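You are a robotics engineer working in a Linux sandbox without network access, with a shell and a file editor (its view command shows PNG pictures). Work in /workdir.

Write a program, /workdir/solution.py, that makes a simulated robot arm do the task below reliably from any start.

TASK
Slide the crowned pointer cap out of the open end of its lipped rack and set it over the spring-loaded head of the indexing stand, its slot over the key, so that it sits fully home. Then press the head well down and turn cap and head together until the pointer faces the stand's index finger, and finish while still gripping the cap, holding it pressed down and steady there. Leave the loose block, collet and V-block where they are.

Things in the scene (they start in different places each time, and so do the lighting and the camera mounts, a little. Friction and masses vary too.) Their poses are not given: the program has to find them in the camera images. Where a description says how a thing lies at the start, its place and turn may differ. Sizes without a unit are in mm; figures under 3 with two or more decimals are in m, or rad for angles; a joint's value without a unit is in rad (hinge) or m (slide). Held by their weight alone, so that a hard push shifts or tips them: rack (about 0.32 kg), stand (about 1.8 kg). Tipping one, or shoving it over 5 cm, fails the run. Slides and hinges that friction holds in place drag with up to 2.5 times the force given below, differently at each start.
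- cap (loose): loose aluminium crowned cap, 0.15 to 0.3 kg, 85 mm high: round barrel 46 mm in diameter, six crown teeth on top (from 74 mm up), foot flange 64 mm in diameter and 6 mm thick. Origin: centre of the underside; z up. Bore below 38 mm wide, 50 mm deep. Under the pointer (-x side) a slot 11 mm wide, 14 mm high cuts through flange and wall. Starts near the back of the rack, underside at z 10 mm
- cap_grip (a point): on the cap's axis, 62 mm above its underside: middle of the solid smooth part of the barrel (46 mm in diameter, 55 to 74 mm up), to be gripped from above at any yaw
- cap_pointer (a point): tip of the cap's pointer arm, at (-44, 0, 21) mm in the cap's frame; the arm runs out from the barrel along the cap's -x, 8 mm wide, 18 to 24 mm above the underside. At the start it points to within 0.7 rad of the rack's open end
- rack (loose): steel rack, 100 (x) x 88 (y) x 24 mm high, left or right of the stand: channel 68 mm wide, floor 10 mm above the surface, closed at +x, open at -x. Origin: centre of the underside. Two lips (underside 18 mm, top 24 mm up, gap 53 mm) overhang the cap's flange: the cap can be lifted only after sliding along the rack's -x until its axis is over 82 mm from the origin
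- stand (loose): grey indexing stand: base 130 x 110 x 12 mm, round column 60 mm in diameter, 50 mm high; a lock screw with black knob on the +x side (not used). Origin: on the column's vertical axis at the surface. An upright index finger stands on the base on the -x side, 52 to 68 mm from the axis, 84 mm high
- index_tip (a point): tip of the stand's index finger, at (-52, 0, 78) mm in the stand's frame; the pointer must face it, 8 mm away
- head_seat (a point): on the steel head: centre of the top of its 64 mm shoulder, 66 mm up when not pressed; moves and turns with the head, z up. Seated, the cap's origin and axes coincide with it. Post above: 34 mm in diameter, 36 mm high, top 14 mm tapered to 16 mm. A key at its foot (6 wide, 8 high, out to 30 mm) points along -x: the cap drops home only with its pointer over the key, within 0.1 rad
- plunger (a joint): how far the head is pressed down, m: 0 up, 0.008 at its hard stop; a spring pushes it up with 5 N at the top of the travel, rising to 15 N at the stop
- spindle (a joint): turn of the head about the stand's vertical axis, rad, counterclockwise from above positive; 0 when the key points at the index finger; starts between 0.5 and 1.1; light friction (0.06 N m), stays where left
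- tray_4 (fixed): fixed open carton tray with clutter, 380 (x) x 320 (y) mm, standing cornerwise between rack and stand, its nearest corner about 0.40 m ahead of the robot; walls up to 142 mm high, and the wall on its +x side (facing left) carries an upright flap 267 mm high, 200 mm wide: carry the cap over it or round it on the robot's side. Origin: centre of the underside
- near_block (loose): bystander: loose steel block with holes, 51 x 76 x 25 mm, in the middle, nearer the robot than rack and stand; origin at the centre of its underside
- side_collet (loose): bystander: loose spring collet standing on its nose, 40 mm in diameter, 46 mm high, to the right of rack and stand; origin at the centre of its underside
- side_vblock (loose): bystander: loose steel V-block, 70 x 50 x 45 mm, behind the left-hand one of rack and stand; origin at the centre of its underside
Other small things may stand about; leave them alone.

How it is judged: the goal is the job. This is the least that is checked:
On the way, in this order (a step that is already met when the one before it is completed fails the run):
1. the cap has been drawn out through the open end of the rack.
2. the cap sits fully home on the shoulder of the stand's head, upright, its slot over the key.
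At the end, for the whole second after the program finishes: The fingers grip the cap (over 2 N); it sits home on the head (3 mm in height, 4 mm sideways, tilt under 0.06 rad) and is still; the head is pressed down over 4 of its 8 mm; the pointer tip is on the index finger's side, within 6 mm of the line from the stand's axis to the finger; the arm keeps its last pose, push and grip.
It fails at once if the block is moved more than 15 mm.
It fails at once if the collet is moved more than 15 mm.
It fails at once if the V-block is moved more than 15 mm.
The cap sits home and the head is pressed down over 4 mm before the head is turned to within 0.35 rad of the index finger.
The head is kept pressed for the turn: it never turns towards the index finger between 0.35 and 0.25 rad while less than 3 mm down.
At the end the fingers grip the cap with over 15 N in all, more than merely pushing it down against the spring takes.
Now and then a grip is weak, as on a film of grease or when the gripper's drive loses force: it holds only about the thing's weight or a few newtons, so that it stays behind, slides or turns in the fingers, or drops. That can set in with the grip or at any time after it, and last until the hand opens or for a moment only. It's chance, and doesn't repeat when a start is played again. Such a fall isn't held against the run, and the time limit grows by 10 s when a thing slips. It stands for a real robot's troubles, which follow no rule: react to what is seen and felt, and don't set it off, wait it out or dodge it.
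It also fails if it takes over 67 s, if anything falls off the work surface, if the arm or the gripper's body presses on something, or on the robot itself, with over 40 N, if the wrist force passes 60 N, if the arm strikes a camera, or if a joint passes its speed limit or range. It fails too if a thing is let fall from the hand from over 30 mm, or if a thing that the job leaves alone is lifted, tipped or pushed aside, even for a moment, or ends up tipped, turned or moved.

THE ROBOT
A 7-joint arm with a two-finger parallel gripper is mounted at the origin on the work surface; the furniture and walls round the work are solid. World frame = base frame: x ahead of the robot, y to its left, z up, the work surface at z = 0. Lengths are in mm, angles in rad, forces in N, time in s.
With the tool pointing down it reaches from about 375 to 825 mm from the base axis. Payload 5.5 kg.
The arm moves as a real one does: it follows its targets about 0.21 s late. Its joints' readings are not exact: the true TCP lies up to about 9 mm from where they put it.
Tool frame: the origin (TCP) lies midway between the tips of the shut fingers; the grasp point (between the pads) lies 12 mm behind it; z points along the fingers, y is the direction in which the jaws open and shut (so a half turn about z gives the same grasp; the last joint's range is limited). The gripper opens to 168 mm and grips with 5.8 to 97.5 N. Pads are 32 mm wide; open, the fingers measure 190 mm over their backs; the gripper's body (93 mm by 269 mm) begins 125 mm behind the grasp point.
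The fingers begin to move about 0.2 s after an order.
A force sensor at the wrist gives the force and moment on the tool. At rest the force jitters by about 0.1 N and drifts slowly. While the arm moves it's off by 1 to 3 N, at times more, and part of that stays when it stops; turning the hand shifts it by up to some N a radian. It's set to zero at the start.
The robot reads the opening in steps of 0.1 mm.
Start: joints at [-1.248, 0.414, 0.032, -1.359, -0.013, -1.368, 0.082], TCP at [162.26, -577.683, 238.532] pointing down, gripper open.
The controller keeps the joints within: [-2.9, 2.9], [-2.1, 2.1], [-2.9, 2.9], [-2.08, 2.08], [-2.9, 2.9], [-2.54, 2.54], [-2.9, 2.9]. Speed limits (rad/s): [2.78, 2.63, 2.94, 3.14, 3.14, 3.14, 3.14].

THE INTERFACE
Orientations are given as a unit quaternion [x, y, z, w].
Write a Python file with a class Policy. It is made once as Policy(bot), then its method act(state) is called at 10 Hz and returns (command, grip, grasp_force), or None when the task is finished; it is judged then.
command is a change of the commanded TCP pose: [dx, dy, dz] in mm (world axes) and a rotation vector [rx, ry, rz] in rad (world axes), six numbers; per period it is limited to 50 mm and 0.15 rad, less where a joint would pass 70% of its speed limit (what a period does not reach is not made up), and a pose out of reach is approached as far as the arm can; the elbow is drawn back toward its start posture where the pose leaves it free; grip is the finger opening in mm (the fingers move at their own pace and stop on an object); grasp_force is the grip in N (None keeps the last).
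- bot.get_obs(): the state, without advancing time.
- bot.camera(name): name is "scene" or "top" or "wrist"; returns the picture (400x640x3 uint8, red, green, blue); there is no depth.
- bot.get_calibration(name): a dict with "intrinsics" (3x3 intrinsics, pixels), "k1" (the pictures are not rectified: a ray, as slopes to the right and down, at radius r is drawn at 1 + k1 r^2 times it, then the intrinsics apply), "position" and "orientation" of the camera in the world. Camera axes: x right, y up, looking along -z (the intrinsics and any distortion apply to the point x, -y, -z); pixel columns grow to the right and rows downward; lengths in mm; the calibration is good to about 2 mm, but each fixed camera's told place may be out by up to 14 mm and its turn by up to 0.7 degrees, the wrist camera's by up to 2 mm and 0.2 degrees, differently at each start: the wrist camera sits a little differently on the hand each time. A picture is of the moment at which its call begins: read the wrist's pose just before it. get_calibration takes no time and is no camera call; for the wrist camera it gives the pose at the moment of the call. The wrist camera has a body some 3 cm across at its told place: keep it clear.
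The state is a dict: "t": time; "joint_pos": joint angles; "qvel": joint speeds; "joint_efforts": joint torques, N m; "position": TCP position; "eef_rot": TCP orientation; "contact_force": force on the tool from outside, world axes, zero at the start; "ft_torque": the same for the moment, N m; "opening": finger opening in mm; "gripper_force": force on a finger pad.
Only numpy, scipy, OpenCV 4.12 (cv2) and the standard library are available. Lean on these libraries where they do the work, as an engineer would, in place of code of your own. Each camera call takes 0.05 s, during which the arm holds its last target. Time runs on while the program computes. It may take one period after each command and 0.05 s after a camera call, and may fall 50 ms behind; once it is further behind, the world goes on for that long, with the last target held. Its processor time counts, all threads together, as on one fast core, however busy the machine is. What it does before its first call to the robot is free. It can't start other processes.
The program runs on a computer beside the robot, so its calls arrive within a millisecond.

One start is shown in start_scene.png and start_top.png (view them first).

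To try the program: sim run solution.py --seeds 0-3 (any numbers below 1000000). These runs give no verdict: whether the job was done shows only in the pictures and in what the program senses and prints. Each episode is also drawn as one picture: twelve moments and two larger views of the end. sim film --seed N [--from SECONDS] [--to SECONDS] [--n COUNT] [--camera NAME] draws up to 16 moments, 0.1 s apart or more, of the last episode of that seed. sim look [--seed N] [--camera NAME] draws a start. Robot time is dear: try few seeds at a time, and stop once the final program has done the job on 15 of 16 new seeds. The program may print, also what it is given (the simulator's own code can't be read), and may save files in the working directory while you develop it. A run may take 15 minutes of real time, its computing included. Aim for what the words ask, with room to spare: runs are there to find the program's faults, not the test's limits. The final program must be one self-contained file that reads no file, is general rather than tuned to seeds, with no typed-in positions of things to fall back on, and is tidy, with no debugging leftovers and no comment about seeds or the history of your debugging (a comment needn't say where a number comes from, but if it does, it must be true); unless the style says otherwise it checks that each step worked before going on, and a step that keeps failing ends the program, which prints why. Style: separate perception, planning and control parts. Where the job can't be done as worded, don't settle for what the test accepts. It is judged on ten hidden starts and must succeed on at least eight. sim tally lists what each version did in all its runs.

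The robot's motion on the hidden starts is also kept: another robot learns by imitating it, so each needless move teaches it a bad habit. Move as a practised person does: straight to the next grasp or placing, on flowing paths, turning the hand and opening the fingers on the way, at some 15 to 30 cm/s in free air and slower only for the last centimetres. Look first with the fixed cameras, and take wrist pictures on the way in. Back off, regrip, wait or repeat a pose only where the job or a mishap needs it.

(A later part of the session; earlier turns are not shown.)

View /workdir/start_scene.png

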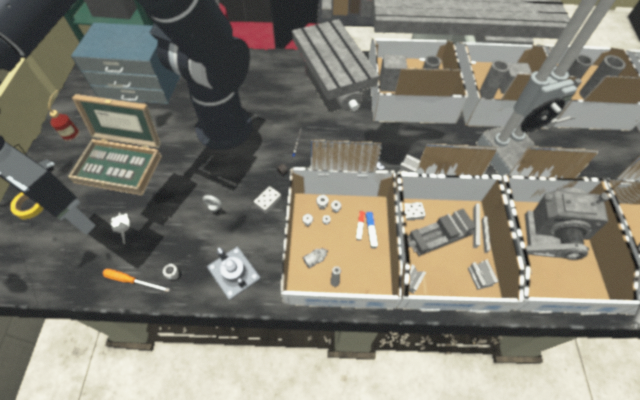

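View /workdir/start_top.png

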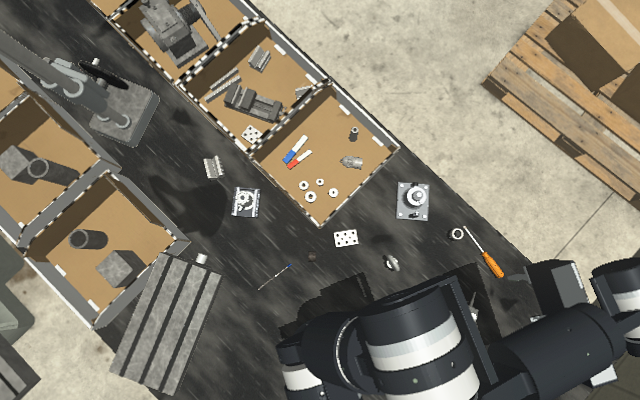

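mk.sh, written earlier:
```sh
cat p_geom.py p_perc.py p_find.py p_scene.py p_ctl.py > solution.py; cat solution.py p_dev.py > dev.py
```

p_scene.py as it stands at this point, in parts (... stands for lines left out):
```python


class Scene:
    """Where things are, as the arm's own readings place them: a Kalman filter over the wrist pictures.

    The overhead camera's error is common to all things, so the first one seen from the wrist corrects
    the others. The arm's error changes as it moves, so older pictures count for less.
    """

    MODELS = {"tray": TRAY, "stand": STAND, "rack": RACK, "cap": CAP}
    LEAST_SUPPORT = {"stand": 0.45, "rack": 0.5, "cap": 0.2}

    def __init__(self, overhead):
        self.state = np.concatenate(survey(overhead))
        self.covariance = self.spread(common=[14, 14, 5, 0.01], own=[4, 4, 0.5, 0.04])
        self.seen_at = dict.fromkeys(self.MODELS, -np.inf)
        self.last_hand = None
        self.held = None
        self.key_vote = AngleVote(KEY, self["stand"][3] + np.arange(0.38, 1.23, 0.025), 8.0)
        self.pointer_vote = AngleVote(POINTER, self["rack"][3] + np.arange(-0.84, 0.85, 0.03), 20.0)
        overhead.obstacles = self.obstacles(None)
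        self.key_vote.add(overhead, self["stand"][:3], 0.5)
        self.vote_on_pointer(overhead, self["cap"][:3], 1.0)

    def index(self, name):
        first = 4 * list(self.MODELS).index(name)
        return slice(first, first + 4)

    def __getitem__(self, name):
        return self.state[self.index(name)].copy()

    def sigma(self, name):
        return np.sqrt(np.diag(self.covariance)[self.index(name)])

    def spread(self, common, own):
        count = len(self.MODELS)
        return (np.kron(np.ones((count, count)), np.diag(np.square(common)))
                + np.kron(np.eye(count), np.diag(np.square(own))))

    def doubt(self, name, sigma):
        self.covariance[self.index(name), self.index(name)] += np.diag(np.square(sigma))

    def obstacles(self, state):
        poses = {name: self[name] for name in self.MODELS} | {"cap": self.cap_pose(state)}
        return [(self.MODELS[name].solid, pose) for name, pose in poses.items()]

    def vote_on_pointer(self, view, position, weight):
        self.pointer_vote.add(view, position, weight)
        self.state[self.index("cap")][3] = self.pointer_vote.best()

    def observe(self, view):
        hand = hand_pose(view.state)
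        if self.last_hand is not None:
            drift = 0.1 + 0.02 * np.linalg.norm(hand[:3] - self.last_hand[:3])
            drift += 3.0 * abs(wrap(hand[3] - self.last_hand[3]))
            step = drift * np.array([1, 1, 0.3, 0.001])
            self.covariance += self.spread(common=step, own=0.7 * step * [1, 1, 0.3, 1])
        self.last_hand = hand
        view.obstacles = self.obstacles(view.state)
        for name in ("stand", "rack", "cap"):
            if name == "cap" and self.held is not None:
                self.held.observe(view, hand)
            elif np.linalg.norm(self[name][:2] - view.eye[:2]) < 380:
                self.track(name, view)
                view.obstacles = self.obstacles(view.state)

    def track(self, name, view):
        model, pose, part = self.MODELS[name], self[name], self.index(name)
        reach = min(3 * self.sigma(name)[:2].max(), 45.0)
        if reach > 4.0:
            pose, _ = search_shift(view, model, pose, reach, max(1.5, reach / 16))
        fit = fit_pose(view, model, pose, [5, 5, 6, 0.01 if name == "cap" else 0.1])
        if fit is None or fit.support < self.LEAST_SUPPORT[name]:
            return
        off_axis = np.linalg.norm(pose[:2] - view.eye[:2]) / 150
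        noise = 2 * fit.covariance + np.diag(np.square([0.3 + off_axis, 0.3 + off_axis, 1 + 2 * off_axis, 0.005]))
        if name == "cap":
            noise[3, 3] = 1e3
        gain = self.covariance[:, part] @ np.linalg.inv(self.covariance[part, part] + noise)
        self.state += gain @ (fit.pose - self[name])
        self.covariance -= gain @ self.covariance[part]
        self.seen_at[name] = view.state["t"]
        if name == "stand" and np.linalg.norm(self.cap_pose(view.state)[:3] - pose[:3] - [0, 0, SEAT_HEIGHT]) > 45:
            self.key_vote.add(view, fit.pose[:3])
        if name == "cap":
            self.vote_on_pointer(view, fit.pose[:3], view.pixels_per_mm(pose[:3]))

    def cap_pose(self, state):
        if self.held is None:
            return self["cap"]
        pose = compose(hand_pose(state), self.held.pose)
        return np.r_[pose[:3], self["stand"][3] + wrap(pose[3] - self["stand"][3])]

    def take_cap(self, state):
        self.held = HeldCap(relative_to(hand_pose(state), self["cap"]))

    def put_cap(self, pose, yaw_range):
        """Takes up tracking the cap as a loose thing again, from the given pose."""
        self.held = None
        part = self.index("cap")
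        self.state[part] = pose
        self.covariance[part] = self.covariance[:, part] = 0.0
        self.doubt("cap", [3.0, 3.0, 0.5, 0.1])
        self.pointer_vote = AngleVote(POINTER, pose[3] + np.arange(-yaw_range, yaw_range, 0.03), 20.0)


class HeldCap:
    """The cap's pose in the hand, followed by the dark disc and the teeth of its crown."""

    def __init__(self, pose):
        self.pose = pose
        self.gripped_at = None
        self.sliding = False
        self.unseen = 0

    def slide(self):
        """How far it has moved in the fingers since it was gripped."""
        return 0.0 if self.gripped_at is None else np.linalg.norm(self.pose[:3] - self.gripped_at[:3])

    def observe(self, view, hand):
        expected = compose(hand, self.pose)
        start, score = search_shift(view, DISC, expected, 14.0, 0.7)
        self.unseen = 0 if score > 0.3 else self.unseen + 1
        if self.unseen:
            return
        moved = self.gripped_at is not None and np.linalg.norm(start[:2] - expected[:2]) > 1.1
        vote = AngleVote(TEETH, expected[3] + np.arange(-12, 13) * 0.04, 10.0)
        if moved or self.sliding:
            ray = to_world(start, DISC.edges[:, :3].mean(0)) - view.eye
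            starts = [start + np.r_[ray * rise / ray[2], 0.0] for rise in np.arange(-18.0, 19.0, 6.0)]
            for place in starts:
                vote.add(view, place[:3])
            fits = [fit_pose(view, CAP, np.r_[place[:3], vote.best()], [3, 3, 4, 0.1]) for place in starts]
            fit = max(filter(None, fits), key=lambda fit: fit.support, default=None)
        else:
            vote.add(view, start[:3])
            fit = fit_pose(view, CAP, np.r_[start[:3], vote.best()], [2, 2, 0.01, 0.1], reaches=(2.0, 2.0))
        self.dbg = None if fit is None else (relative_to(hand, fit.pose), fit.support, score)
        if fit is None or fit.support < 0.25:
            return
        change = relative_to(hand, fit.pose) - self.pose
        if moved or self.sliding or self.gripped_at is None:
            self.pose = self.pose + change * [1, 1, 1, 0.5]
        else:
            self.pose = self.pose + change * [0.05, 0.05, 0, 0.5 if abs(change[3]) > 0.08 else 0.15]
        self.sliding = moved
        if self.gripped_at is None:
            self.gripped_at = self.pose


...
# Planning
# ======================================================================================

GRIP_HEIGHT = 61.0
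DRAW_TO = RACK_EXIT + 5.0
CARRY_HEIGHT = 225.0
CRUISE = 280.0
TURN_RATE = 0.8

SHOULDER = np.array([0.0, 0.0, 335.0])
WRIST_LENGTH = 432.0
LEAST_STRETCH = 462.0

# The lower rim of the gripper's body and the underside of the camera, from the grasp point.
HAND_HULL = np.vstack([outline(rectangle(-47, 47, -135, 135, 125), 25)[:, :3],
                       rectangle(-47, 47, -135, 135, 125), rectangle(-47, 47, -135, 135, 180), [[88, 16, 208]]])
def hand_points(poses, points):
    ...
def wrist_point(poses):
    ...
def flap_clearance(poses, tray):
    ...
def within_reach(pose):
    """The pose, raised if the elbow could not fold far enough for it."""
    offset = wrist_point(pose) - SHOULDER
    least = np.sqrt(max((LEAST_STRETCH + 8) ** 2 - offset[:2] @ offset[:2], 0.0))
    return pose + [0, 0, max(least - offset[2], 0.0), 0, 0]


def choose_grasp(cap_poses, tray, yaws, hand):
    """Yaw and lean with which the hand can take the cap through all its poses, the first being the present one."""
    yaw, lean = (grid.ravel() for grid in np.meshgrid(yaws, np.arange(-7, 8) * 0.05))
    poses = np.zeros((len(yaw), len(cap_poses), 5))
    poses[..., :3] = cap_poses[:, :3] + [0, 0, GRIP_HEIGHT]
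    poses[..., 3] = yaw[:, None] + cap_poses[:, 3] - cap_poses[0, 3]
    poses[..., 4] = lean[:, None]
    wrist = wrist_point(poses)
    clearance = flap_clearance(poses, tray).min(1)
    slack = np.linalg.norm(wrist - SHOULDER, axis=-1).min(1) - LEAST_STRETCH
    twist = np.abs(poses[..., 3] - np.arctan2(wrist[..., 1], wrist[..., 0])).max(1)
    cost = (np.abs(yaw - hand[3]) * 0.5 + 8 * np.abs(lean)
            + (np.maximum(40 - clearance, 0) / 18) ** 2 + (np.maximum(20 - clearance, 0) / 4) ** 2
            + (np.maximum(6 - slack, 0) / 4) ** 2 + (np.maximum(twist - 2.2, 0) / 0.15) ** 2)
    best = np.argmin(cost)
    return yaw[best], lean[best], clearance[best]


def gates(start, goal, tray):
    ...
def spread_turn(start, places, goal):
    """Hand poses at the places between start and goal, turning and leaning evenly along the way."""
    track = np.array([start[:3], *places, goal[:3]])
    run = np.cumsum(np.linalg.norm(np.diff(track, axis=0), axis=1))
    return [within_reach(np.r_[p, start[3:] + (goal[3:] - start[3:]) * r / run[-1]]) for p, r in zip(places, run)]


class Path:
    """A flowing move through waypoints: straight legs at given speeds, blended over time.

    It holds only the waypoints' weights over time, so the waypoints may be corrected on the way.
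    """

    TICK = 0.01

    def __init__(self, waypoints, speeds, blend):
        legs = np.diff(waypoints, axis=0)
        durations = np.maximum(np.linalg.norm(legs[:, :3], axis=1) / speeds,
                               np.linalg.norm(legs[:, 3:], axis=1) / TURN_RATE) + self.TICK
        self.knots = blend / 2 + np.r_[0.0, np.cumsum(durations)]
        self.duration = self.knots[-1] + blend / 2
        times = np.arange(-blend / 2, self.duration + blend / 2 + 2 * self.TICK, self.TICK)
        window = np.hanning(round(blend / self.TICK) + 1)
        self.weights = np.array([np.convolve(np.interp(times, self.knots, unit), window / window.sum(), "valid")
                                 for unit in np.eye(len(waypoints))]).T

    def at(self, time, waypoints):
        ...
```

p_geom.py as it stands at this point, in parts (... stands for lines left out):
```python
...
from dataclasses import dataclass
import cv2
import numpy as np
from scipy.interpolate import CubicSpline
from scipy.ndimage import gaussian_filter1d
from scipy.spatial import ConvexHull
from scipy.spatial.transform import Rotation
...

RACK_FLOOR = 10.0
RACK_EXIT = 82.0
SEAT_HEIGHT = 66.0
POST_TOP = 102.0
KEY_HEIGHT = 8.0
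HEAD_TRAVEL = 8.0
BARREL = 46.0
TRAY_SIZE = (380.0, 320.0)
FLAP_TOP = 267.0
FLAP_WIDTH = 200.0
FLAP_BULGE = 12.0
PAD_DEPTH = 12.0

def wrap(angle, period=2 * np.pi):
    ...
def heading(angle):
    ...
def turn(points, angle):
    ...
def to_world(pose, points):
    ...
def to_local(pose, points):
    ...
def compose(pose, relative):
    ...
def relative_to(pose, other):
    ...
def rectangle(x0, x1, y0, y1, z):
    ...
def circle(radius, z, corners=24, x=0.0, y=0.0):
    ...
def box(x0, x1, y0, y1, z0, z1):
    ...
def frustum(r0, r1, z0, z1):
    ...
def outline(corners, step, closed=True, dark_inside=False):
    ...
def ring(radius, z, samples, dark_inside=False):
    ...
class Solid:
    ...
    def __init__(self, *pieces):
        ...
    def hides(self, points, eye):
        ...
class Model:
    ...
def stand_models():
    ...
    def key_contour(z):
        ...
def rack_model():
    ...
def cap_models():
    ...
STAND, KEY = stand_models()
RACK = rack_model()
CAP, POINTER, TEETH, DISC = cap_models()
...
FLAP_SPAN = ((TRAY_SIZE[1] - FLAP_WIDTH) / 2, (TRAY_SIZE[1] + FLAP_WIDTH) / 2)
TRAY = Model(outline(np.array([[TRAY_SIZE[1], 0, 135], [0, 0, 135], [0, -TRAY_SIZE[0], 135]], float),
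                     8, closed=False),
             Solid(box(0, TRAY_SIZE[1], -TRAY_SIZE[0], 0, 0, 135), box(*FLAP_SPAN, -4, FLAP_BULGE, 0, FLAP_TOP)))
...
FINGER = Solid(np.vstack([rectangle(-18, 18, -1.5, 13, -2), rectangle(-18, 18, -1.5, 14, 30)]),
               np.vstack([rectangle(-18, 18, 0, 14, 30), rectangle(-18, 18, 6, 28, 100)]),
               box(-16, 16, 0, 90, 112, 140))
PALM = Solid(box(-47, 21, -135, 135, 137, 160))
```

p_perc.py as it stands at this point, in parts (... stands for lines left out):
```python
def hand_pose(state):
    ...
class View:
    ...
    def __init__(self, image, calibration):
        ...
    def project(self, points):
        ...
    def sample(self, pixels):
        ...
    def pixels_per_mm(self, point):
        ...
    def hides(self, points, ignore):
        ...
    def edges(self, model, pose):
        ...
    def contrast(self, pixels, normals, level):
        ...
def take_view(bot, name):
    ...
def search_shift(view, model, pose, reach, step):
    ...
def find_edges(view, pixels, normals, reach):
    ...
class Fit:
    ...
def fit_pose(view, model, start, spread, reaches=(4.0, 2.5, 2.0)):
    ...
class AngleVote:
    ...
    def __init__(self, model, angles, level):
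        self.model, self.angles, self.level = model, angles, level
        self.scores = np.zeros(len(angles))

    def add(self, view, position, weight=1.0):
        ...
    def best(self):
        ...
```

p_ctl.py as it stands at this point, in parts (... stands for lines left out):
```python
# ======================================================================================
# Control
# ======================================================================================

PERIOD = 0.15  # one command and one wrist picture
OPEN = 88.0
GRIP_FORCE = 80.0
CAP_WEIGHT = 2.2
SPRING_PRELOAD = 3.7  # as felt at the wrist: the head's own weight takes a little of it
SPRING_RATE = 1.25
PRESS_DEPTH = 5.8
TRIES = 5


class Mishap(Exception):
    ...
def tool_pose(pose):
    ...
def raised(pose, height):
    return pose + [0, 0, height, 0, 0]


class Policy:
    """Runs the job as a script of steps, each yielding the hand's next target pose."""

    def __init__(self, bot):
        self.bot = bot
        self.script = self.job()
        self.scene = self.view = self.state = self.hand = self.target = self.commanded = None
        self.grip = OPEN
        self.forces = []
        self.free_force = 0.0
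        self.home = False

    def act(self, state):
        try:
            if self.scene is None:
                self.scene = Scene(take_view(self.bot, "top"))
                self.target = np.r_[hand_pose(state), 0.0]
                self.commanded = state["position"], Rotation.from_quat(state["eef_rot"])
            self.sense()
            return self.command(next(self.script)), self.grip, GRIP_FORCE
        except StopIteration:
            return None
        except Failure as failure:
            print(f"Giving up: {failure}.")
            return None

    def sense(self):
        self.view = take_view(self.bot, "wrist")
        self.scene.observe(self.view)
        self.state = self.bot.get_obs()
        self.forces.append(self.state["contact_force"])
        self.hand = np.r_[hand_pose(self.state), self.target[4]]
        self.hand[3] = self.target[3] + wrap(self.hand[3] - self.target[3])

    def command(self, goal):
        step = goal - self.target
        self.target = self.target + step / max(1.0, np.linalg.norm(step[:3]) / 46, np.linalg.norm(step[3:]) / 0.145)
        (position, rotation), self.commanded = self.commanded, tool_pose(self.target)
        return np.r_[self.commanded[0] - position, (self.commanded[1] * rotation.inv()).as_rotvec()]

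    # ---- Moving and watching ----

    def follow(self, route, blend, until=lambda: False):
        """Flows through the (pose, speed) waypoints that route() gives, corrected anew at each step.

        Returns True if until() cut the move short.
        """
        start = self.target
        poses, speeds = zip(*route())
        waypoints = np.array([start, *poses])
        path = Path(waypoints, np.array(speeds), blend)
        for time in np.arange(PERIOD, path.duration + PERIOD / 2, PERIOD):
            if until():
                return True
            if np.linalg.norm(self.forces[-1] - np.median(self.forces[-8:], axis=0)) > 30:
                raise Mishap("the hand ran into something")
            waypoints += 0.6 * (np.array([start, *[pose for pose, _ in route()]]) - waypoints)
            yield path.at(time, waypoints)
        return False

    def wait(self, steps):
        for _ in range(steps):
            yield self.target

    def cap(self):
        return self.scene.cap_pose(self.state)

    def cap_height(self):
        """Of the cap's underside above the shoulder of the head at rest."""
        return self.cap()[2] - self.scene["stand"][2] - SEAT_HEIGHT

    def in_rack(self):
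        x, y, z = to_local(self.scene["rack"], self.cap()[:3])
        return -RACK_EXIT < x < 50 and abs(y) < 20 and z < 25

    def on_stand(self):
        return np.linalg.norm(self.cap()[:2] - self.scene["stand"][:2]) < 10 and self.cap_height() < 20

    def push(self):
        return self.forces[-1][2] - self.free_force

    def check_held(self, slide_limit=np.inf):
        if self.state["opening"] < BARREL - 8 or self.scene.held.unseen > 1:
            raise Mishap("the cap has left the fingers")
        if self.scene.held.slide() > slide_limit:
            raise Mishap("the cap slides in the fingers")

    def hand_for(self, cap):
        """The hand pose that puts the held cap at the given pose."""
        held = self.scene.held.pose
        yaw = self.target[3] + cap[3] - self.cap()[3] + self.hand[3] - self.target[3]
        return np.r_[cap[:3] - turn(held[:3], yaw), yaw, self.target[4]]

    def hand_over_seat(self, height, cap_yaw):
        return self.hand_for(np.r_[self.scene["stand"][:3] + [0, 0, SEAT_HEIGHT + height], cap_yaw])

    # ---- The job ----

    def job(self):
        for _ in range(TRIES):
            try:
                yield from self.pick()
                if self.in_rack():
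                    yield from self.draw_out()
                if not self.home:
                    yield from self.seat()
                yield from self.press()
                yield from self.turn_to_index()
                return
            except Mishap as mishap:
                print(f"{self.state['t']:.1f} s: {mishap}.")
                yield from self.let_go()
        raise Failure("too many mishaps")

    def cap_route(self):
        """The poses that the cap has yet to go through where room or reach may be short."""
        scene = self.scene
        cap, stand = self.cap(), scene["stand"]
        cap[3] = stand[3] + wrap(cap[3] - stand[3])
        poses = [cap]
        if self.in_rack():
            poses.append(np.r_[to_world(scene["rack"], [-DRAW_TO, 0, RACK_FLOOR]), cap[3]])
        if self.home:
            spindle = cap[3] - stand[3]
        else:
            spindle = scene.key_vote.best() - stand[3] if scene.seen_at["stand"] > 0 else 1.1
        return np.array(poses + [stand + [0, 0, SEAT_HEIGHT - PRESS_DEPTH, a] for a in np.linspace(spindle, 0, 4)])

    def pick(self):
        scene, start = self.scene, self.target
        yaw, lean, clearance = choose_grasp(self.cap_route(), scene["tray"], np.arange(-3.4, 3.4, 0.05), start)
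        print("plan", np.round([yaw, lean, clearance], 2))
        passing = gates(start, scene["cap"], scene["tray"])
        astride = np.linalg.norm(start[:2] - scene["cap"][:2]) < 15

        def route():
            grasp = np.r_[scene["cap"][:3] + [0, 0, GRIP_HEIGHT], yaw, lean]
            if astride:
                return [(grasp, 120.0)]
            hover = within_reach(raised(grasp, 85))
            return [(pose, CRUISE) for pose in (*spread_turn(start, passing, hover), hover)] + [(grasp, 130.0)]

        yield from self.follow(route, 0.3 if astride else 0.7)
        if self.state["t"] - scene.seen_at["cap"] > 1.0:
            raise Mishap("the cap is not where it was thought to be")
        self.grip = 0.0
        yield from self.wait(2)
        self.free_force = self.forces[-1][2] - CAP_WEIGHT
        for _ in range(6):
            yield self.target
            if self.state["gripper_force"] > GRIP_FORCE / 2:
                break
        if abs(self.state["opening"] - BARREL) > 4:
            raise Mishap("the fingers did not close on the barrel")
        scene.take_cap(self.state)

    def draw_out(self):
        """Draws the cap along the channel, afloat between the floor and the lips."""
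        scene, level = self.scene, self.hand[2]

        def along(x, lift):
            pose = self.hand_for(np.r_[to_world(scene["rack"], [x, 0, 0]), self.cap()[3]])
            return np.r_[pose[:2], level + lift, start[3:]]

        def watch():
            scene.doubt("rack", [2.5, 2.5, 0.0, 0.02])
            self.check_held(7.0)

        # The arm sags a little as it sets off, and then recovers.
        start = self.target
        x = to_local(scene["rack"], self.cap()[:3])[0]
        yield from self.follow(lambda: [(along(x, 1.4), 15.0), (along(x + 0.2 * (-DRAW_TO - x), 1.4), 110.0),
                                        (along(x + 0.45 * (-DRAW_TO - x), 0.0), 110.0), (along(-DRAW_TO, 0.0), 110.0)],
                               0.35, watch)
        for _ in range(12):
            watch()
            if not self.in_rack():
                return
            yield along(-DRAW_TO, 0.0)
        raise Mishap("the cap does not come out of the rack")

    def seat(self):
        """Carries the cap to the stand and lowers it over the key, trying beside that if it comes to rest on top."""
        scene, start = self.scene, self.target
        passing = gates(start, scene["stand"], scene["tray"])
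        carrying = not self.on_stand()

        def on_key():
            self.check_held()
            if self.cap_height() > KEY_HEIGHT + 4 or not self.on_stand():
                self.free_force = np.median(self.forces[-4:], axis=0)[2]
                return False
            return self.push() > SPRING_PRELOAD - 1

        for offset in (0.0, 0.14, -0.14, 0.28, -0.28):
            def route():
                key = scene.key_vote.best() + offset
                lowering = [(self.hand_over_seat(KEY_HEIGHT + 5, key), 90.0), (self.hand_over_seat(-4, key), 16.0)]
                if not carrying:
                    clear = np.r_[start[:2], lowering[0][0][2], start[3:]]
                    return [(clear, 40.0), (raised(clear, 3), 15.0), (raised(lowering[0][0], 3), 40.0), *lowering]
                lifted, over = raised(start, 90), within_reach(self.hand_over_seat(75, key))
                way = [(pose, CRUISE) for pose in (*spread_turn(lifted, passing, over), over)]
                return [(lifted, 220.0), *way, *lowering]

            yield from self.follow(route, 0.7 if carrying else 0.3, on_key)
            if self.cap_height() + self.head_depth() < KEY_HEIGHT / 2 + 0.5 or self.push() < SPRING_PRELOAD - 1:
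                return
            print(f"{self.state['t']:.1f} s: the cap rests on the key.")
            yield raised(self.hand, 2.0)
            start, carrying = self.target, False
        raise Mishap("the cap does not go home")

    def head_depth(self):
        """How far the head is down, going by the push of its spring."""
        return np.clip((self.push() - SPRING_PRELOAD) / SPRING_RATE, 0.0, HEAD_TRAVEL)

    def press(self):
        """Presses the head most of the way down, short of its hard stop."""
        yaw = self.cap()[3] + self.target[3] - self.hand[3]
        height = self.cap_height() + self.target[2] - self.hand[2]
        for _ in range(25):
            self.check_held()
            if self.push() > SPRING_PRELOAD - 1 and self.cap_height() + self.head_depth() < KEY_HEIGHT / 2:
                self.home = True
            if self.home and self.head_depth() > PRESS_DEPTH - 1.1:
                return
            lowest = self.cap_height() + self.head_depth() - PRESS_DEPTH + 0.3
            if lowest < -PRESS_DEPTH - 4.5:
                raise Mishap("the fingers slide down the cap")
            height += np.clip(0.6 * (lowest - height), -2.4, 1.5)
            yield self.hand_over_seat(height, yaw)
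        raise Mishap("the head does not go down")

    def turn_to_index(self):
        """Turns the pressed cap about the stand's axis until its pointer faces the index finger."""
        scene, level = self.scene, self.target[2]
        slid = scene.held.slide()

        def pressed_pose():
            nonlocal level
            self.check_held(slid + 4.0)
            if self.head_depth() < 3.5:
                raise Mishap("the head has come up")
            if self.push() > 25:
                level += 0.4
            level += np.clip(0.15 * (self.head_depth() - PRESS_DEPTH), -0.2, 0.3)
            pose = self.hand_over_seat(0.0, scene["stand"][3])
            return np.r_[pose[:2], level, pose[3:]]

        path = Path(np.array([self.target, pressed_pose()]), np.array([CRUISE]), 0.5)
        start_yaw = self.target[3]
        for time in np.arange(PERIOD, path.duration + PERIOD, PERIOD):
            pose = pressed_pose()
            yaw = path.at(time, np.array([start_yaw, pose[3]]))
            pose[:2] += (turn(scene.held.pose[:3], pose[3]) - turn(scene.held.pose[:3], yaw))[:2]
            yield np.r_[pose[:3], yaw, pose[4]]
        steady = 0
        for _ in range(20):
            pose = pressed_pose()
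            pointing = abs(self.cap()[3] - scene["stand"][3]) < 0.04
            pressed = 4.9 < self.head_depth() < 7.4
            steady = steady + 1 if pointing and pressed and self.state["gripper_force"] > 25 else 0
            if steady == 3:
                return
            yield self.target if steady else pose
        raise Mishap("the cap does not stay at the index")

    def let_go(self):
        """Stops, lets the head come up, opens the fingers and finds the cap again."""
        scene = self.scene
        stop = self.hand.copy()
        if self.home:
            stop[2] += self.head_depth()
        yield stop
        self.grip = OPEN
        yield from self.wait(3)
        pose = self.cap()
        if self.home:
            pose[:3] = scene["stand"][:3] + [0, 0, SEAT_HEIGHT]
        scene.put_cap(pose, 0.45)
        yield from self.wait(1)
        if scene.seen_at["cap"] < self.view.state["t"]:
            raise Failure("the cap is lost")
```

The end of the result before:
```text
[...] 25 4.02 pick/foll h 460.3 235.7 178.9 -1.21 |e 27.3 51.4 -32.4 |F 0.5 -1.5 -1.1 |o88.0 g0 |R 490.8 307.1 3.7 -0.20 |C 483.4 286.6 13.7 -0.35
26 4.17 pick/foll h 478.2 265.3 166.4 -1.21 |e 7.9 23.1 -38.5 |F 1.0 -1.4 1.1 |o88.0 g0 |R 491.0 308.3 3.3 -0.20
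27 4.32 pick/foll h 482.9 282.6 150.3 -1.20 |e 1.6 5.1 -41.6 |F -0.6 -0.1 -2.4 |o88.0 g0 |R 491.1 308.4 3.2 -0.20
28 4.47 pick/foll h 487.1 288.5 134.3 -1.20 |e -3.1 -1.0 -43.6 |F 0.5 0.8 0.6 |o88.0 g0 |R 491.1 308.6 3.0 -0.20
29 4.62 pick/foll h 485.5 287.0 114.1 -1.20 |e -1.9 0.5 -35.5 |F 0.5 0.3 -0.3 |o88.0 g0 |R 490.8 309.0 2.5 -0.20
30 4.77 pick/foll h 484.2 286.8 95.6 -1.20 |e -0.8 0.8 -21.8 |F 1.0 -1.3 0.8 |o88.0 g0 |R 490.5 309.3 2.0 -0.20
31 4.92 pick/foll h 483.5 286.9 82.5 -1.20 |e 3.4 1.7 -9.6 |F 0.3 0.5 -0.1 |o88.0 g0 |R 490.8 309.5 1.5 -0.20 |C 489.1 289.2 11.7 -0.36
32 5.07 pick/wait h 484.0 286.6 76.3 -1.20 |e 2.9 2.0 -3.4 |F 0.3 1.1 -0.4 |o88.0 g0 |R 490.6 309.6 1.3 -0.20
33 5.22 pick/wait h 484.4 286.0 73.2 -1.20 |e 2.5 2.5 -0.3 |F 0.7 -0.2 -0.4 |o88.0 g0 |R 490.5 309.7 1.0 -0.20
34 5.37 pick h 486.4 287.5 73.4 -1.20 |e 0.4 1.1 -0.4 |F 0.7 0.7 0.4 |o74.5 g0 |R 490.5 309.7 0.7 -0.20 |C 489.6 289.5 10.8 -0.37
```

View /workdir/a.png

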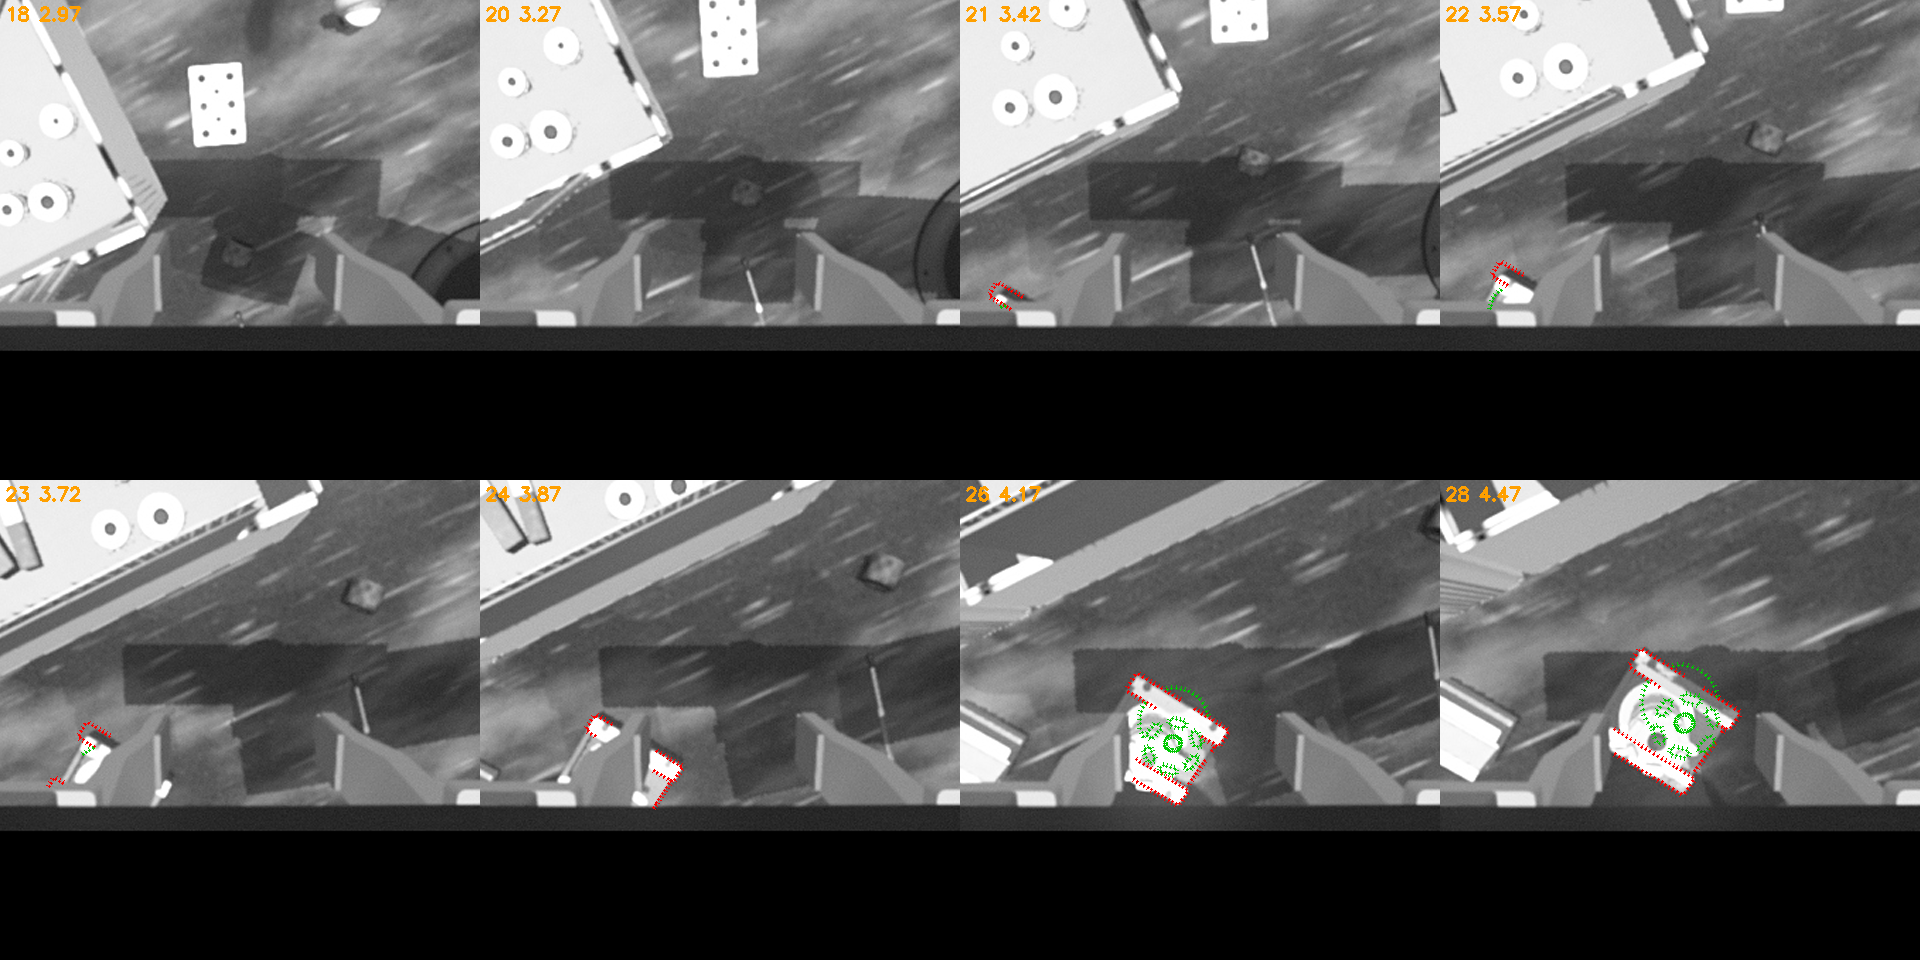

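```bash
cd /workdir; python3 - <<'E'
s=open('p_scene.py').read()
a=s.index('class Scene:');b=s.index('class HeldCap:')
s=s[:a]+'''class Scene:
    """Where things are, as the arm's own readings place them: a Kalman filter over the wrist pictures.

    The overhead camera's error is common to all things, so the first one seen from the wrist corrects
    the others. The arm's error changes as it moves, so older pictures count for less.
    """

    MODELS = {"tray": TRAY, "stand": STAND, "rack": RACK, "cap": CAP}
    LEAST_SUPPORT = {"stand": 0.45, "rack": 0.5, "cap": 0.25}

    def __init__(self, overhead):
        self.state = np.concatenate(survey(overhead))
        self.kinship = np.eye(len(self.MODELS))
        self.kinship[2:, 2:] = 1.0
        self.covariance = self.spread(common=[14, 14, 5, 0.01], own=[4, 4, 0.5, 0.04])
        self.doubt("cap", [2.0, 2.0, 0.1, 0.0])
        self.seen_at = dict.fromkeys(self.MODELS, -np.inf)
        self.last_hand = None
        self.held = None
        spindles = np.arange(SPINDLE_RANGE[0] - 0.1, SPINDLE_RANGE[1] + 0.11, 0.025)
        self.key_vote = AngleVote(KEY, self["stand"][3] + spindles, 8.0)
        self.pointer_vote = AngleVote(POINTER, self["rack"][3] + np.arange(-0.84, 0.85, 0.03), 20.0)
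        overhead.obstacles = self.obstacles(None)
        self.vote_on_pointer(overhead, self["cap"][:3], 0.6)

    def index(self, name):
        first = 4 * list(self.MODELS).index(name)
        return slice(first, first + 4)

    def __getitem__(self, name):
        return self.state[self.index(name)].copy()

    def spread(self, common, own):
        """Covariance of an error common to all things plus one of each place; rack and cap share theirs."""
        return (np.kron(np.ones_like(self.kinship), np.diag(np.square(common)))
                + np.kron(self.kinship, np.diag(np.square(own))))

    def doubt(self, name, sigma):
        self.covariance[self.index(name), self.index(name)] += np.diag(np.square(sigma))

    def cap_pose(self, state):
        """Of the cap, loose or held; its yaw is kept within half a turn of the key's."""
        pose = self["cap"] if self.held is None else compose(hand_pose(state), self.held.pose)
        middle = self["stand"][3] + np.mean(SPINDLE_RANGE)
        return np.r_[pose[:3], middle + wrap(pose[3] - middle)]

    def obstacles(self, state):
        poses = {name: self[name] for name in self.MODELS} | {"cap": self.cap_pose(state)}
        return [(self.MODELS[name].solid, pose) for name, pose in poses.items()]

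    def vote_on_pointer(self, view, position, weight):
        self.pointer_vote.add(view, position, weight)
        self.state[self.index("cap")][3] = self.pointer_vote.best()

    def observe(self, view):
        hand = hand_pose(view.state)
        if self.last_hand is not None:
            drift = 0.1 + 0.02 * np.linalg.norm(hand[:3] - self.last_hand[:3])
            drift += 3.0 * abs(wrap(hand[3] - self.last_hand[3]))
            step = drift * np.array([1, 1, 0.4, 0.001])
            self.covariance += self.spread(common=step, own=0.7 * step)
            self.doubt("cap", [0.2, 0.2, 0.0, 0.0])
        self.last_hand = hand
        for name in ("stand", "rack", "cap"):
            view.obstacles = self.obstacles(view.state)
            if name == "cap" and self.held is not None:
                self.held.observe(view, hand)
            elif np.linalg.norm(self[name][:2] - view.eye[:2]) < 380:
                self.track(name, view)

    def track(self, name, view):
        model, pose, part = self.MODELS[name], self[name], self.index(name)
        reach = np.clip(3 * np.sqrt(np.diag(self.covariance)[part][:2].max()), 5.0, 45.0)
        if name == "cap":
            fit = fit_cap(view, pose, reach)
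        else:
            start, _ = search_shift(view, model, pose, reach, max(1.5, reach / 16))
            fit = fit_pose(view, model, start, [5, 5, 6, 0.1])
        if fit is None or fit.support < self.LEAST_SUPPORT[name]:
            return
        off_axis = np.linalg.norm(pose[:2] - view.eye[:2]) / 150
        noise = 2 * fit.covariance + np.diag(np.square([0.3 + off_axis, 0.3 + off_axis, 1 + 3 * off_axis, 0.005]))
        if name == "cap":
            noise += np.diag([0.0, 0.0, 1e3, 1e3])
        surprise, weight = fit.pose - pose, np.linalg.inv(self.covariance[part, part] + noise)
        if surprise @ weight @ surprise > 30:
            self.doubt(name, [1.5, 1.5, 0.0, 0.01])
            return
        gain = self.covariance[:, part] @ weight
        self.state += gain @ surprise
        self.covariance -= gain @ self.covariance[part]
        self.seen_at[name] = view.state["t"]
        if name == "stand" and np.linalg.norm(self.cap_pose(view.state)[:3] - pose[:3] - [0, 0, SEAT_HEIGHT]) > 45:
            self.key_vote.add(view, fit.pose[:3])
        if name == "cap":
            self.vote_on_pointer(view, fit.pose[:3], view.pixels_per_mm(pose[:3]))

    def support_height(self, place):
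        """Of whatever would carry the cap, standing at the place."""
        x, y, _ = to_local(self["rack"], place[:3])
        if abs(x) < 50 and abs(y) < 15:
            return self["rack"][2] + RACK_FLOOR
        if np.linalg.norm(place[:2] - self["stand"][:2]) < 12:
            return self["stand"][2] + SEAT_HEIGHT
        return min(self["rack"], self["stand"], key=lambda pose: np.linalg.norm(pose[:2] - place[:2]))[2]

    def take_cap(self, state):
        self.held = HeldCap(relative_to(hand_pose(state), self["cap"]))

    def put_cap(self, pose, yaw_range):
        """Takes up tracking the cap as a loose thing again, from the given pose."""
        self.held = None
        self.kinship = np.eye(len(self.MODELS))
        part = self.index("cap")
        self.state[part] = pose
        self.covariance[part] = self.covariance[:, part] = 0.0
        self.doubt("cap", [4.0, 4.0, 0.5, 0.1])
        self.pointer_vote = AngleVote(POINTER, pose[3] + np.arange(-yaw_range, yaw_range, 0.03), 20.0)


'''+s[b:]
s=s.replace('''        if self.gripped_at is None:
            self.gripped_at = self.pose
''','''        if self.gripped_at is None:
            self.gripped_at = self.pose if np.linalg.norm(change[:2]) < 5 else self.pose - change
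''')
a=s.index('def choose_grasp');b=s.index('def gates')
s=s[:a]+'''def choose_grasp(cap_poses, outlooks, tray, hand):
    """Yaw and lean with which the hand can take the cap through all its poses, the first being the present one.

    An outlook (turn of the cap by then, bearing, weight) asks for the camera to face the way the hand goes.
    """
    yaw, lean = (grid.ravel() for grid in np.meshgrid(hand[3] + np.arange(-70, 90) * 0.05, np.arange(-7, 8) * 0.05))
    poses = np.zeros((len(yaw), len(cap_poses), 5))
    poses[..., :3] = cap_poses[:, :3] + [0, 0, GRIP_HEIGHT]
    poses[..., 3] = yaw[:, None] + cap_poses[:, 3] - cap_poses[0, 3]
    poses[..., 4] = lean[:, None]
    wrist = wrist_point(poses)
    clearance = flap_clearance(poses, tray).min(1)
    slack = np.linalg.norm(wrist - SHOULDER, axis=-1).min(1) - LEAST_STRETCH
    twist = np.abs(poses[..., 3] - np.arctan2(wrist[..., 1], wrist[..., 0])).max(1)
    cost = (0.5 * np.abs(yaw - hand[3]) + 4 * np.abs(lean) + 4 * np.abs(lean - hand[4])
            + (np.maximum(40 - clearance, 0) / 18) ** 2 + (np.maximum(20 - clearance, 0) / 4) ** 2
            + (np.maximum(6 - slack, 0) / 4) ** 2 + (np.maximum(twist - 2.2, 0) / 0.15) ** 2)
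    for cap_turn, bearing, weight in outlooks:
        cost += weight * np.maximum(np.abs(wrap(yaw + cap_turn - bearing)) - 1.6, 0)
    best = np.argmin(cost)
    return yaw[best], lean[best], clearance[best]


def bearing_to(goal, start, tray):
    """The direction in which the hand arrives at the goal."""
    way = goal[:2] - [start, *gates(start, goal, tray)][-1][:2]
    return np.arctan2(way[1], way[0])


'''+s[b:]
s=s.replace('''    """Hand poses at the places between start and goal, turning and leaning evenly along the way."""''','''    """Hand poses at the places between start and goal, turning evenly and early enough to look ahead."""''')
s=s.replace("(goal[3:] - start[3:]) * r / run[-1]])","(goal[3:] - start[3:]) * min(1.3 * r / run[-1], 1)])\n           ").replace("TURN_RATE = 0.8","TURN_RATE = 0.9")
open('p_scene.py','w').write(s)
s=open('p_geom.py').read()
s=s.replace("BARREL = 46.0","SPINDLE_RANGE = (0.5, 1.1)\nBARREL = 46.0")
open('p_geom.py','w').write(s)
s=open('p_perc.py').read()
s=s.replace("        self.scores = np.zeros(len(angles))\n","        self.scores = -1e-3 * (angles - angles.mean()) ** 2\n")
s+='''

def fit_cap(view, pose, reach):
    """Finds the dark disc of the crown near the pose and fits the cap there, at the pose's height and yaw."""
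    start, score = search_shift(view, DISC, pose, reach, max(0.8, reach / 20))
    return fit_pose(view, CAP, start, [2, 2, 0.01, 0.01], reaches=(2.0, 2.0)) if score > 0.35 else None
'''
open('p_perc.py','w').write(s)

s=open('p_ctl.py').read()
a=s.index('    # ---- Moving and watching')
s=s[:a].replace("        self.home = False\n","        self.drawn = self.home = False\n")+'''    # ---- Moving and watching ----

    def follow(self, route, blend, until=lambda: False, last_leg_ready=lambda: True):
        """Flows through the (pose, speed) waypoints that route() gives, corrected anew at each step.

        Returns True if until() cut the move short. The last leg is held back until last_leg_ready().
        """
        start = self.target
        poses, speeds = zip(*route())
        waypoints = np.array([start, *poses])
        path = Path(waypoints, np.array(speeds), blend)
        time, delay = 0.0, 0.0
        while time < path.duration - PERIOD / 2:
            if until():
                return True
            if np.linalg.norm(self.forces[-1] - np.median(self.forces[-8:], axis=0)) > 30:
                raise Mishap("the hand ran into something")
            if time < path.knots[-2] or last_leg_ready():
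                time += PERIOD
            elif (delay := delay + PERIOD) > 1.5:
                raise Mishap("the wrist camera does not find what the hand is going for")
            waypoints += 0.6 * (np.array([start, *[pose for pose, _ in route()]]) - waypoints)
            yield path.at(time, waypoints)
        return False

    def wait(self, steps):
        for _ in range(steps):
            yield self.target

    def cap(self):
        return self.scene.cap_pose(self.state)

    def cap_height(self):
        """Of the cap's underside above the shoulder of the head at rest."""
        return self.cap()[2] - self.scene["stand"][2] - SEAT_HEIGHT

    def in_rack(self):
        x, y, z = to_local(self.scene["rack"], self.cap()[:3])
        return -RACK_EXIT < x < 50 and abs(y) < 20 and z < 25

    def on_stand(self):
        return np.linalg.norm(self.cap()[:2] - self.scene["stand"][:2]) < 10 and self.cap_height() < 20

    def just_seen(self, name):
        return self.state["t"] - self.scene.seen_at[name] < 0.5

    def push(self):
        return self.forces[-1][2] - self.free_force

    def head_depth(self):
        """How far the head is down, going by the push of its spring."""
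        return np.clip((self.push() - SPRING_PRELOAD) / SPRING_RATE, 0.0, HEAD_TRAVEL)

    def holding(self):
        return self.scene.held is not None and self.scene.held.unseen < 2 and self.state["opening"] > BARREL - 6

    def check_grip(self, slide_limit=np.inf, firm=False):
        if not self.holding():
            raise Mishap("the cap has left the fingers")
        if self.scene.held.slide() > slide_limit:
            raise Mishap("the cap slides in the fingers")
        if firm and self.state["gripper_force"] < FIRM_GRIP:
            raise Mishap("the grip is weak")

    def hand_for(self, cap):
        """The hand pose that puts the held cap at the given pose."""
        yaw = self.hand[3] + cap[3] - self.cap()[3]
        return np.r_[cap[:3] - turn(self.scene.held.pose[:3], yaw), yaw, self.target[4]]

    def hand_over_seat(self, height, cap_yaw):
        return self.hand_for(np.r_[self.scene["stand"][:3] + [0, 0, SEAT_HEIGHT + height], cap_yaw])

    # ---- The job ----

    def job(self):
        for _ in range(TRIES):
            try:
                yield from self.pick()
                if not self.drawn or self.in_rack():
                    yield from self.draw_out()
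                if not self.home:
                    yield from self.seat()
                yield from self.press()
                yield from self.turn_to_index()
                return
            except Mishap as mishap:
                print(f"{self.state['t']:.1f} s: {mishap}.")
                yield from self.recover()
        raise Failure("too many mishaps")

    def plan_grasp(self):
        scene, start = self.scene, self.target
        cap, stand, tray = self.cap(), scene["stand"], scene["tray"]
        poses, outlooks, spindle = [cap], [], SPINDLE_RANGE[1]
        if np.linalg.norm(start[:2] - cap[:2]) > 150:
            outlooks.append((0.0, bearing_to(cap, start, tray), 1.0))
        if self.in_rack():
            poses.append(np.r_[to_world(scene["rack"], [-DRAW_TO, 0, RACK_FLOOR]), cap[3]])
        if self.home:
            spindle = cap[3] - stand[3]
        elif scene.key_vote.scores.max() > 0.5:
            spindle = scene.key_vote.best() - stand[3]
        elif not gates(start, cap, tray):
            outlooks.append((stand[3] + np.mean(SPINDLE_RANGE) - cap[3], bearing_to(stand, cap, tray), 4.0))
        poses += [stand + [0, 0, SEAT_HEIGHT - PRESS_DEPTH, angle] for angle in np.linspace(spindle, 0, 4)]
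        yaw, lean, clearance = choose_grasp(np.array(poses), outlooks, tray, start)
        print("plan", np.round([yaw, lean, clearance], 2))
        return yaw, lean

    def pick(self):
        scene, start = self.scene, self.target
        yaw, lean = self.plan_grasp()
        passing = gates(start, scene["cap"], scene["tray"])
        offset = to_local(start[:4], scene["cap"][:3])
        astride = abs(offset[1]) < 12 and abs(offset[0]) < 50 and offset[2] > -CAP_HEIGHT - 40

        def route():
            grasp = np.r_[scene["cap"][:3] + [0, 0, GRIP_HEIGHT], yaw, lean]
            if astride:
                return [(np.r_[grasp[:2], start[2:]], 100.0), (grasp, 100.0)]
            hover = within_reach(raised(grasp, 85))
            return [(pose, CRUISE) for pose in (*spread_turn(start, passing, hover), hover)] + [(grasp, 130.0)]

        yield from self.follow(route, 0.3 if astride else 0.7, last_leg_ready=lambda: self.just_seen("cap"))
        self.grip = 0.0
        yield from self.wait(2)
        self.free_force = self.forces[-1][2] - CAP_WEIGHT
        for _ in range(4):
            yield self.target
            if self.state["gripper_force"] > FIRM_GRIP:
                break
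        scene.take_cap(self.state)
        if abs(self.state["opening"] - BARREL) > 4:
            raise Mishap("the fingers did not close on the barrel")

    def draw_out(self):
        """Draws the cap along the channel, afloat between the floor and the lips."""
        scene, start, level = self.scene, self.target, self.hand[2]
        first = to_local(scene["rack"], self.cap()[:3])[0]

        def along(share, lift):
            place = to_world(scene["rack"], [first + share * (-DRAW_TO - first), 0, 0])
            return np.r_[self.hand_for(np.r_[place, self.cap()[3]])[:2], level + lift, start[3:]]

        def watch():
            scene.doubt("rack", [2.5, 2.5, 0.0, 0.02])
            self.check_grip(6.0, firm=to_local(scene["rack"], self.target[:3])[0] > FLOOR_HOLDS)

        # The arm sags a little as it sets off, and then recovers.
        yield from self.follow(lambda: [(along(0.0, 1.4), 15.0), (along(0.2, 1.4), 110.0),
                                        (along(0.45, 0.0), 110.0), (along(1.0, 0.0), 110.0)], 0.35, watch)
        for _ in range(12):
            watch()
            if to_local(scene["rack"], self.cap()[:3])[0] < -RACK_EXIT:
                self.drawn = True
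                self.check_grip(firm=True)
                return
            yield along(1.0, 0.0)
        raise Mishap("the cap does not come out of the rack")

    def seat(self):
        """Carries the cap to the stand and lowers it over the key, trying beside that if it comes to rest on top."""
        scene, start = self.scene, self.target
        passing = gates(start, scene["stand"], scene["tray"])
        key, rests, slid = scene.key_vote.best, {}, 0.0

        def carry():
            lifted, over = raised(start, 90), within_reach(self.hand_over_seat(75, key()))
            return [(lifted, 220.0)] + [(pose, CRUISE) for pose in (*spread_turn(lifted, passing, over), over)]

        def lower(yaw):
            return [(self.hand_over_seat(height, yaw), speed)
                    for height, speed in ((KEY_HEIGHT + 7, 90.0), (4, 18.0), (-8, 12.0))]

        def touched():
            nonlocal slid
            if self.cap_height() > KEY_HEIGHT + 5 or not self.on_stand():
                self.check_grip(firm=np.linalg.norm(self.hand[:3] - start[:3]) < 25)
                self.free_force = np.median(self.forces[-4:], axis=0)[2]
                slid = scene.held.slide()
                return False
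            self.check_grip(slid + 5.0)
            return self.push() > SPRING_PRELOAD - 1

        landed = yield from self.follow(lambda: carry() + lower(key()), 0.7, touched)
        yaw = key()
        spread = yaw + 0.14 * np.array([1, -1, 2, -2, 3, -3, 4, -4])
        others = [a for a in spread if SPINDLE_RANGE[0] - 0.1 < a - scene["stand"][3] < SPINDLE_RANGE[1] + 0.1]
        while landed:
            rests[yaw] = rest = self.cap_height() + self.head_depth()
            if rest < max(KEY_HEIGHT / 2 + 0.3, max(rests.values()) - 5):
                scene.held.correct_height(-rest)
                self.home = True
                return
            print(f"{self.state['t']:.1f} s: the cap rests on the key.")
            if min(rests.values()) < rest - 5:
                yaw = min(rests, key=rests.get)
            elif others:
                yaw = others.pop(0)
            else:
                raise Failure("the cap does not go over the key")
            yield raised(self.hand, 3.0)
            clear = self.hand_over_seat(KEY_HEIGHT + 8, self.cap()[3])
            yield from self.follow(lambda: [(clear, 50.0), (self.hand_over_seat(KEY_HEIGHT + 8, yaw), 50.0)], 0.3)
            landed = yield from self.follow(lambda: lower(yaw), 0.3, touched)
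        raise Mishap("the head's spring is not felt")

    def press(self):
        """Presses the head most of the way down, short of its hard stop."""
        yaw = self.cap()[3] + self.target[3] - self.hand[3]
        level, slid = self.target[2], self.scene.held.slide()
        floor = self.hand[2] - self.cap_height() - HEAD_TRAVEL - 2.5
        for _ in range(20):
            self.check_grip(slid + 4.0, firm=True)
            if self.head_depth() > PRESS_DEPTH - 1.1:
                return
            if self.hand[2] < floor:
                raise Mishap("the fingers slide down the cap")
            level += np.clip(0.6 * (self.hand[2] + self.head_depth() - PRESS_DEPTH + 0.3 - level), -1.8, 1.5)
            pose = self.hand_over_seat(0.0, yaw)
            yield np.r_[pose[:2], level, pose[3:]]
        raise Mishap("the head does not go down")

    def turn_to_index(self):
        """Turns the pressed cap about the stand's axis until its pointer faces the index finger."""
        scene, start = self.scene, self.target
        level, slid = start[2], scene.held.slide()

        def at_index():
            return self.hand_over_seat(0.0, scene["stand"][3])

        def pressed_at(yaw):
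            nonlocal level
            self.check_grip(slid + 4.0, firm=True)
            if self.head_depth() < 3.6:
                raise Mishap("the head has come up")
            level += np.clip(0.15 * (self.head_depth() - PRESS_DEPTH), -0.2, 0.3) + 0.5 * (self.push() > 20)
            return np.r_[(scene["stand"][:3] - turn(scene.held.pose[:3], yaw))[:2], level, yaw, start[4]]

        path = Path(np.array([start, np.r_[start[:3], at_index()[3:]]]), CRUISE, 0.5, turn_rate=0.75)
        for time in np.arange(PERIOD, path.duration + PERIOD, PERIOD):
            yield pressed_at(path.at(time, np.array([start[3], at_index()[3]])))
        steady = 0
        for _ in range(20):
            pose = pressed_at(at_index()[3])
            pointing = abs(self.cap()[3] - scene["stand"][3]) < 0.04
            steady = steady + 1 if pointing and 4.9 < self.head_depth() < 7.2 else 0
            if steady == 3:
                return
            yield self.target if steady else pose
        raise Mishap("the cap does not stay at the index")

    # ---- Mishaps ----

    def recover(self):
        """Stops, lets go of the cap where it can stand, and finds it again for a fresh grip."""
        scene = self.scene
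        if self.on_stand() and self.holding():
            self.home = self.home or self.cap_height() < KEY_HEIGHT / 2 + 1
            yield raised(self.hand, self.head_depth())
        elif self.holding():
            yield from self.set_down()
        else:
            self.home = False
        self.grip = OPEN
        pose = self.cap()
        pose[2] = scene.support_height(pose)
        yield from self.wait(2)
        scene.put_cap(pose, 0.45)
        yield from self.wait(2)
        if scene.seen_at["cap"] < self.view.state["t"]:
            yield from self.find_cap()

    def set_down(self):
        """Leaves the cap on the rack's floor, or else takes it just outside the rack and lowers it to the surface."""
        scene, place = self.scene, self.hand_for(self.cap())
        x, y, z = to_local(scene["rack"], self.cap()[:3])
        if self.in_rack() and to_local(scene["rack"], self.target[:3])[0] > FLOOR_HOLDS - 17:
            return
        if not self.drawn:
            outside = np.r_[to_world(scene["rack"], [-DRAW_TO - 2, 0, 0]), self.cap()[3]]
            yield from self.follow(lambda: [(np.r_[self.hand_for(outside)[:2], self.target[2:]], 80.0)], 0.3,
                                   lambda: not self.holding())
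            place, self.drawn = self.target, True
        place = np.r_[place[:2], self.hand[2] - self.cap()[2] + scene["rack"][2] + 3.5, place[3:]]
        if np.linalg.norm(self.hand[:3] - place[:3]) > 80:
            raise Failure("there is nowhere to put the cap down")
        yield from self.follow(lambda: [(raised(place, 6), 120.0), (place, 30.0)], 0.3)

    def find_cap(self):
        look = within_reach(np.r_[self.target[:2], CARRY_HEIGHT, self.target[3:]])
        yield from self.follow(lambda: [(look, 200.0)], 0.5)
        yield from self.wait(8)
        import pickle; pickle.dump([(self.bot.camera(n), self.bot.get_calibration(n)) for n in ("top", "scene", "wrist")] + [self.state, self.scene.state], open("d/lost%d.pkl" % (self.hand[1] % 1 * 1e5), "wb"))
        raise Failure("the cap is lost")
'''
s=s.replace("CAP_WEIGHT =","FIRM_GRIP = 20.0\nFLOOR_HOLDS = -25.0  # along the rack: up to here the cap can be stopped and left standing on the floor\nCAP_WEIGHT =")
open('p_ctl.py','w').write(s)
s=open('p_scene.py').read()
s=s.replace("def __init__(self, waypoints, speeds, blend):","def __init__(self, waypoints, speeds, blend, turn_rate=TURN_RATE):").replace("axis=1) / TURN_RATE)","axis=1) / turn_rate)")
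s=s.replace('''    def observe(self, view, hand):
''','''    def correct_height(self, change):
        self.pose = self.pose + [0, 0, change, 0]
        self.gripped_at = self.gripped_at + [0, 0, change, 0]

    def observe(self, view, hand):
''')
open('p_scene.py','w').write(s)
s=open('p_geom.py').read()
s=s.replace("BARREL = 46.0","CAP_HEIGHT = 85.0\nBARREL = 46.0")
open('p_geom.py','w').write(s)
E
sh mk.sh; sim run dev.py --seeds 4-5
```

```text
seed 4: ran (16.26 s, 0.31 s of it while the program computed)
  peaks (forces smoothed over 0.04 s; joint_speed as a share of its limit): {'wrist_N': 10.36, 'joint_speed': 0.43}
  printed:
    plan [-0.6   0.   52.88]
    log d/r33453.pkl
seed 5: ran (14.74 s, 0.29 s of it while the program computed)
  peaks (forces smoothed over 0.04 s; joint_speed as a share of its limit): {'wrist_N': 10.87, 'joint_speed': 0.23}
  printed:
    plan [-0.75 -0.05 48.22]
    log d/r31146.pkl
seed 4 drawn, picture: /workdir/pics/film_25_4.png
seed 5 drawn, picture: /workdir/pics/film_25_5.png
2 run
```

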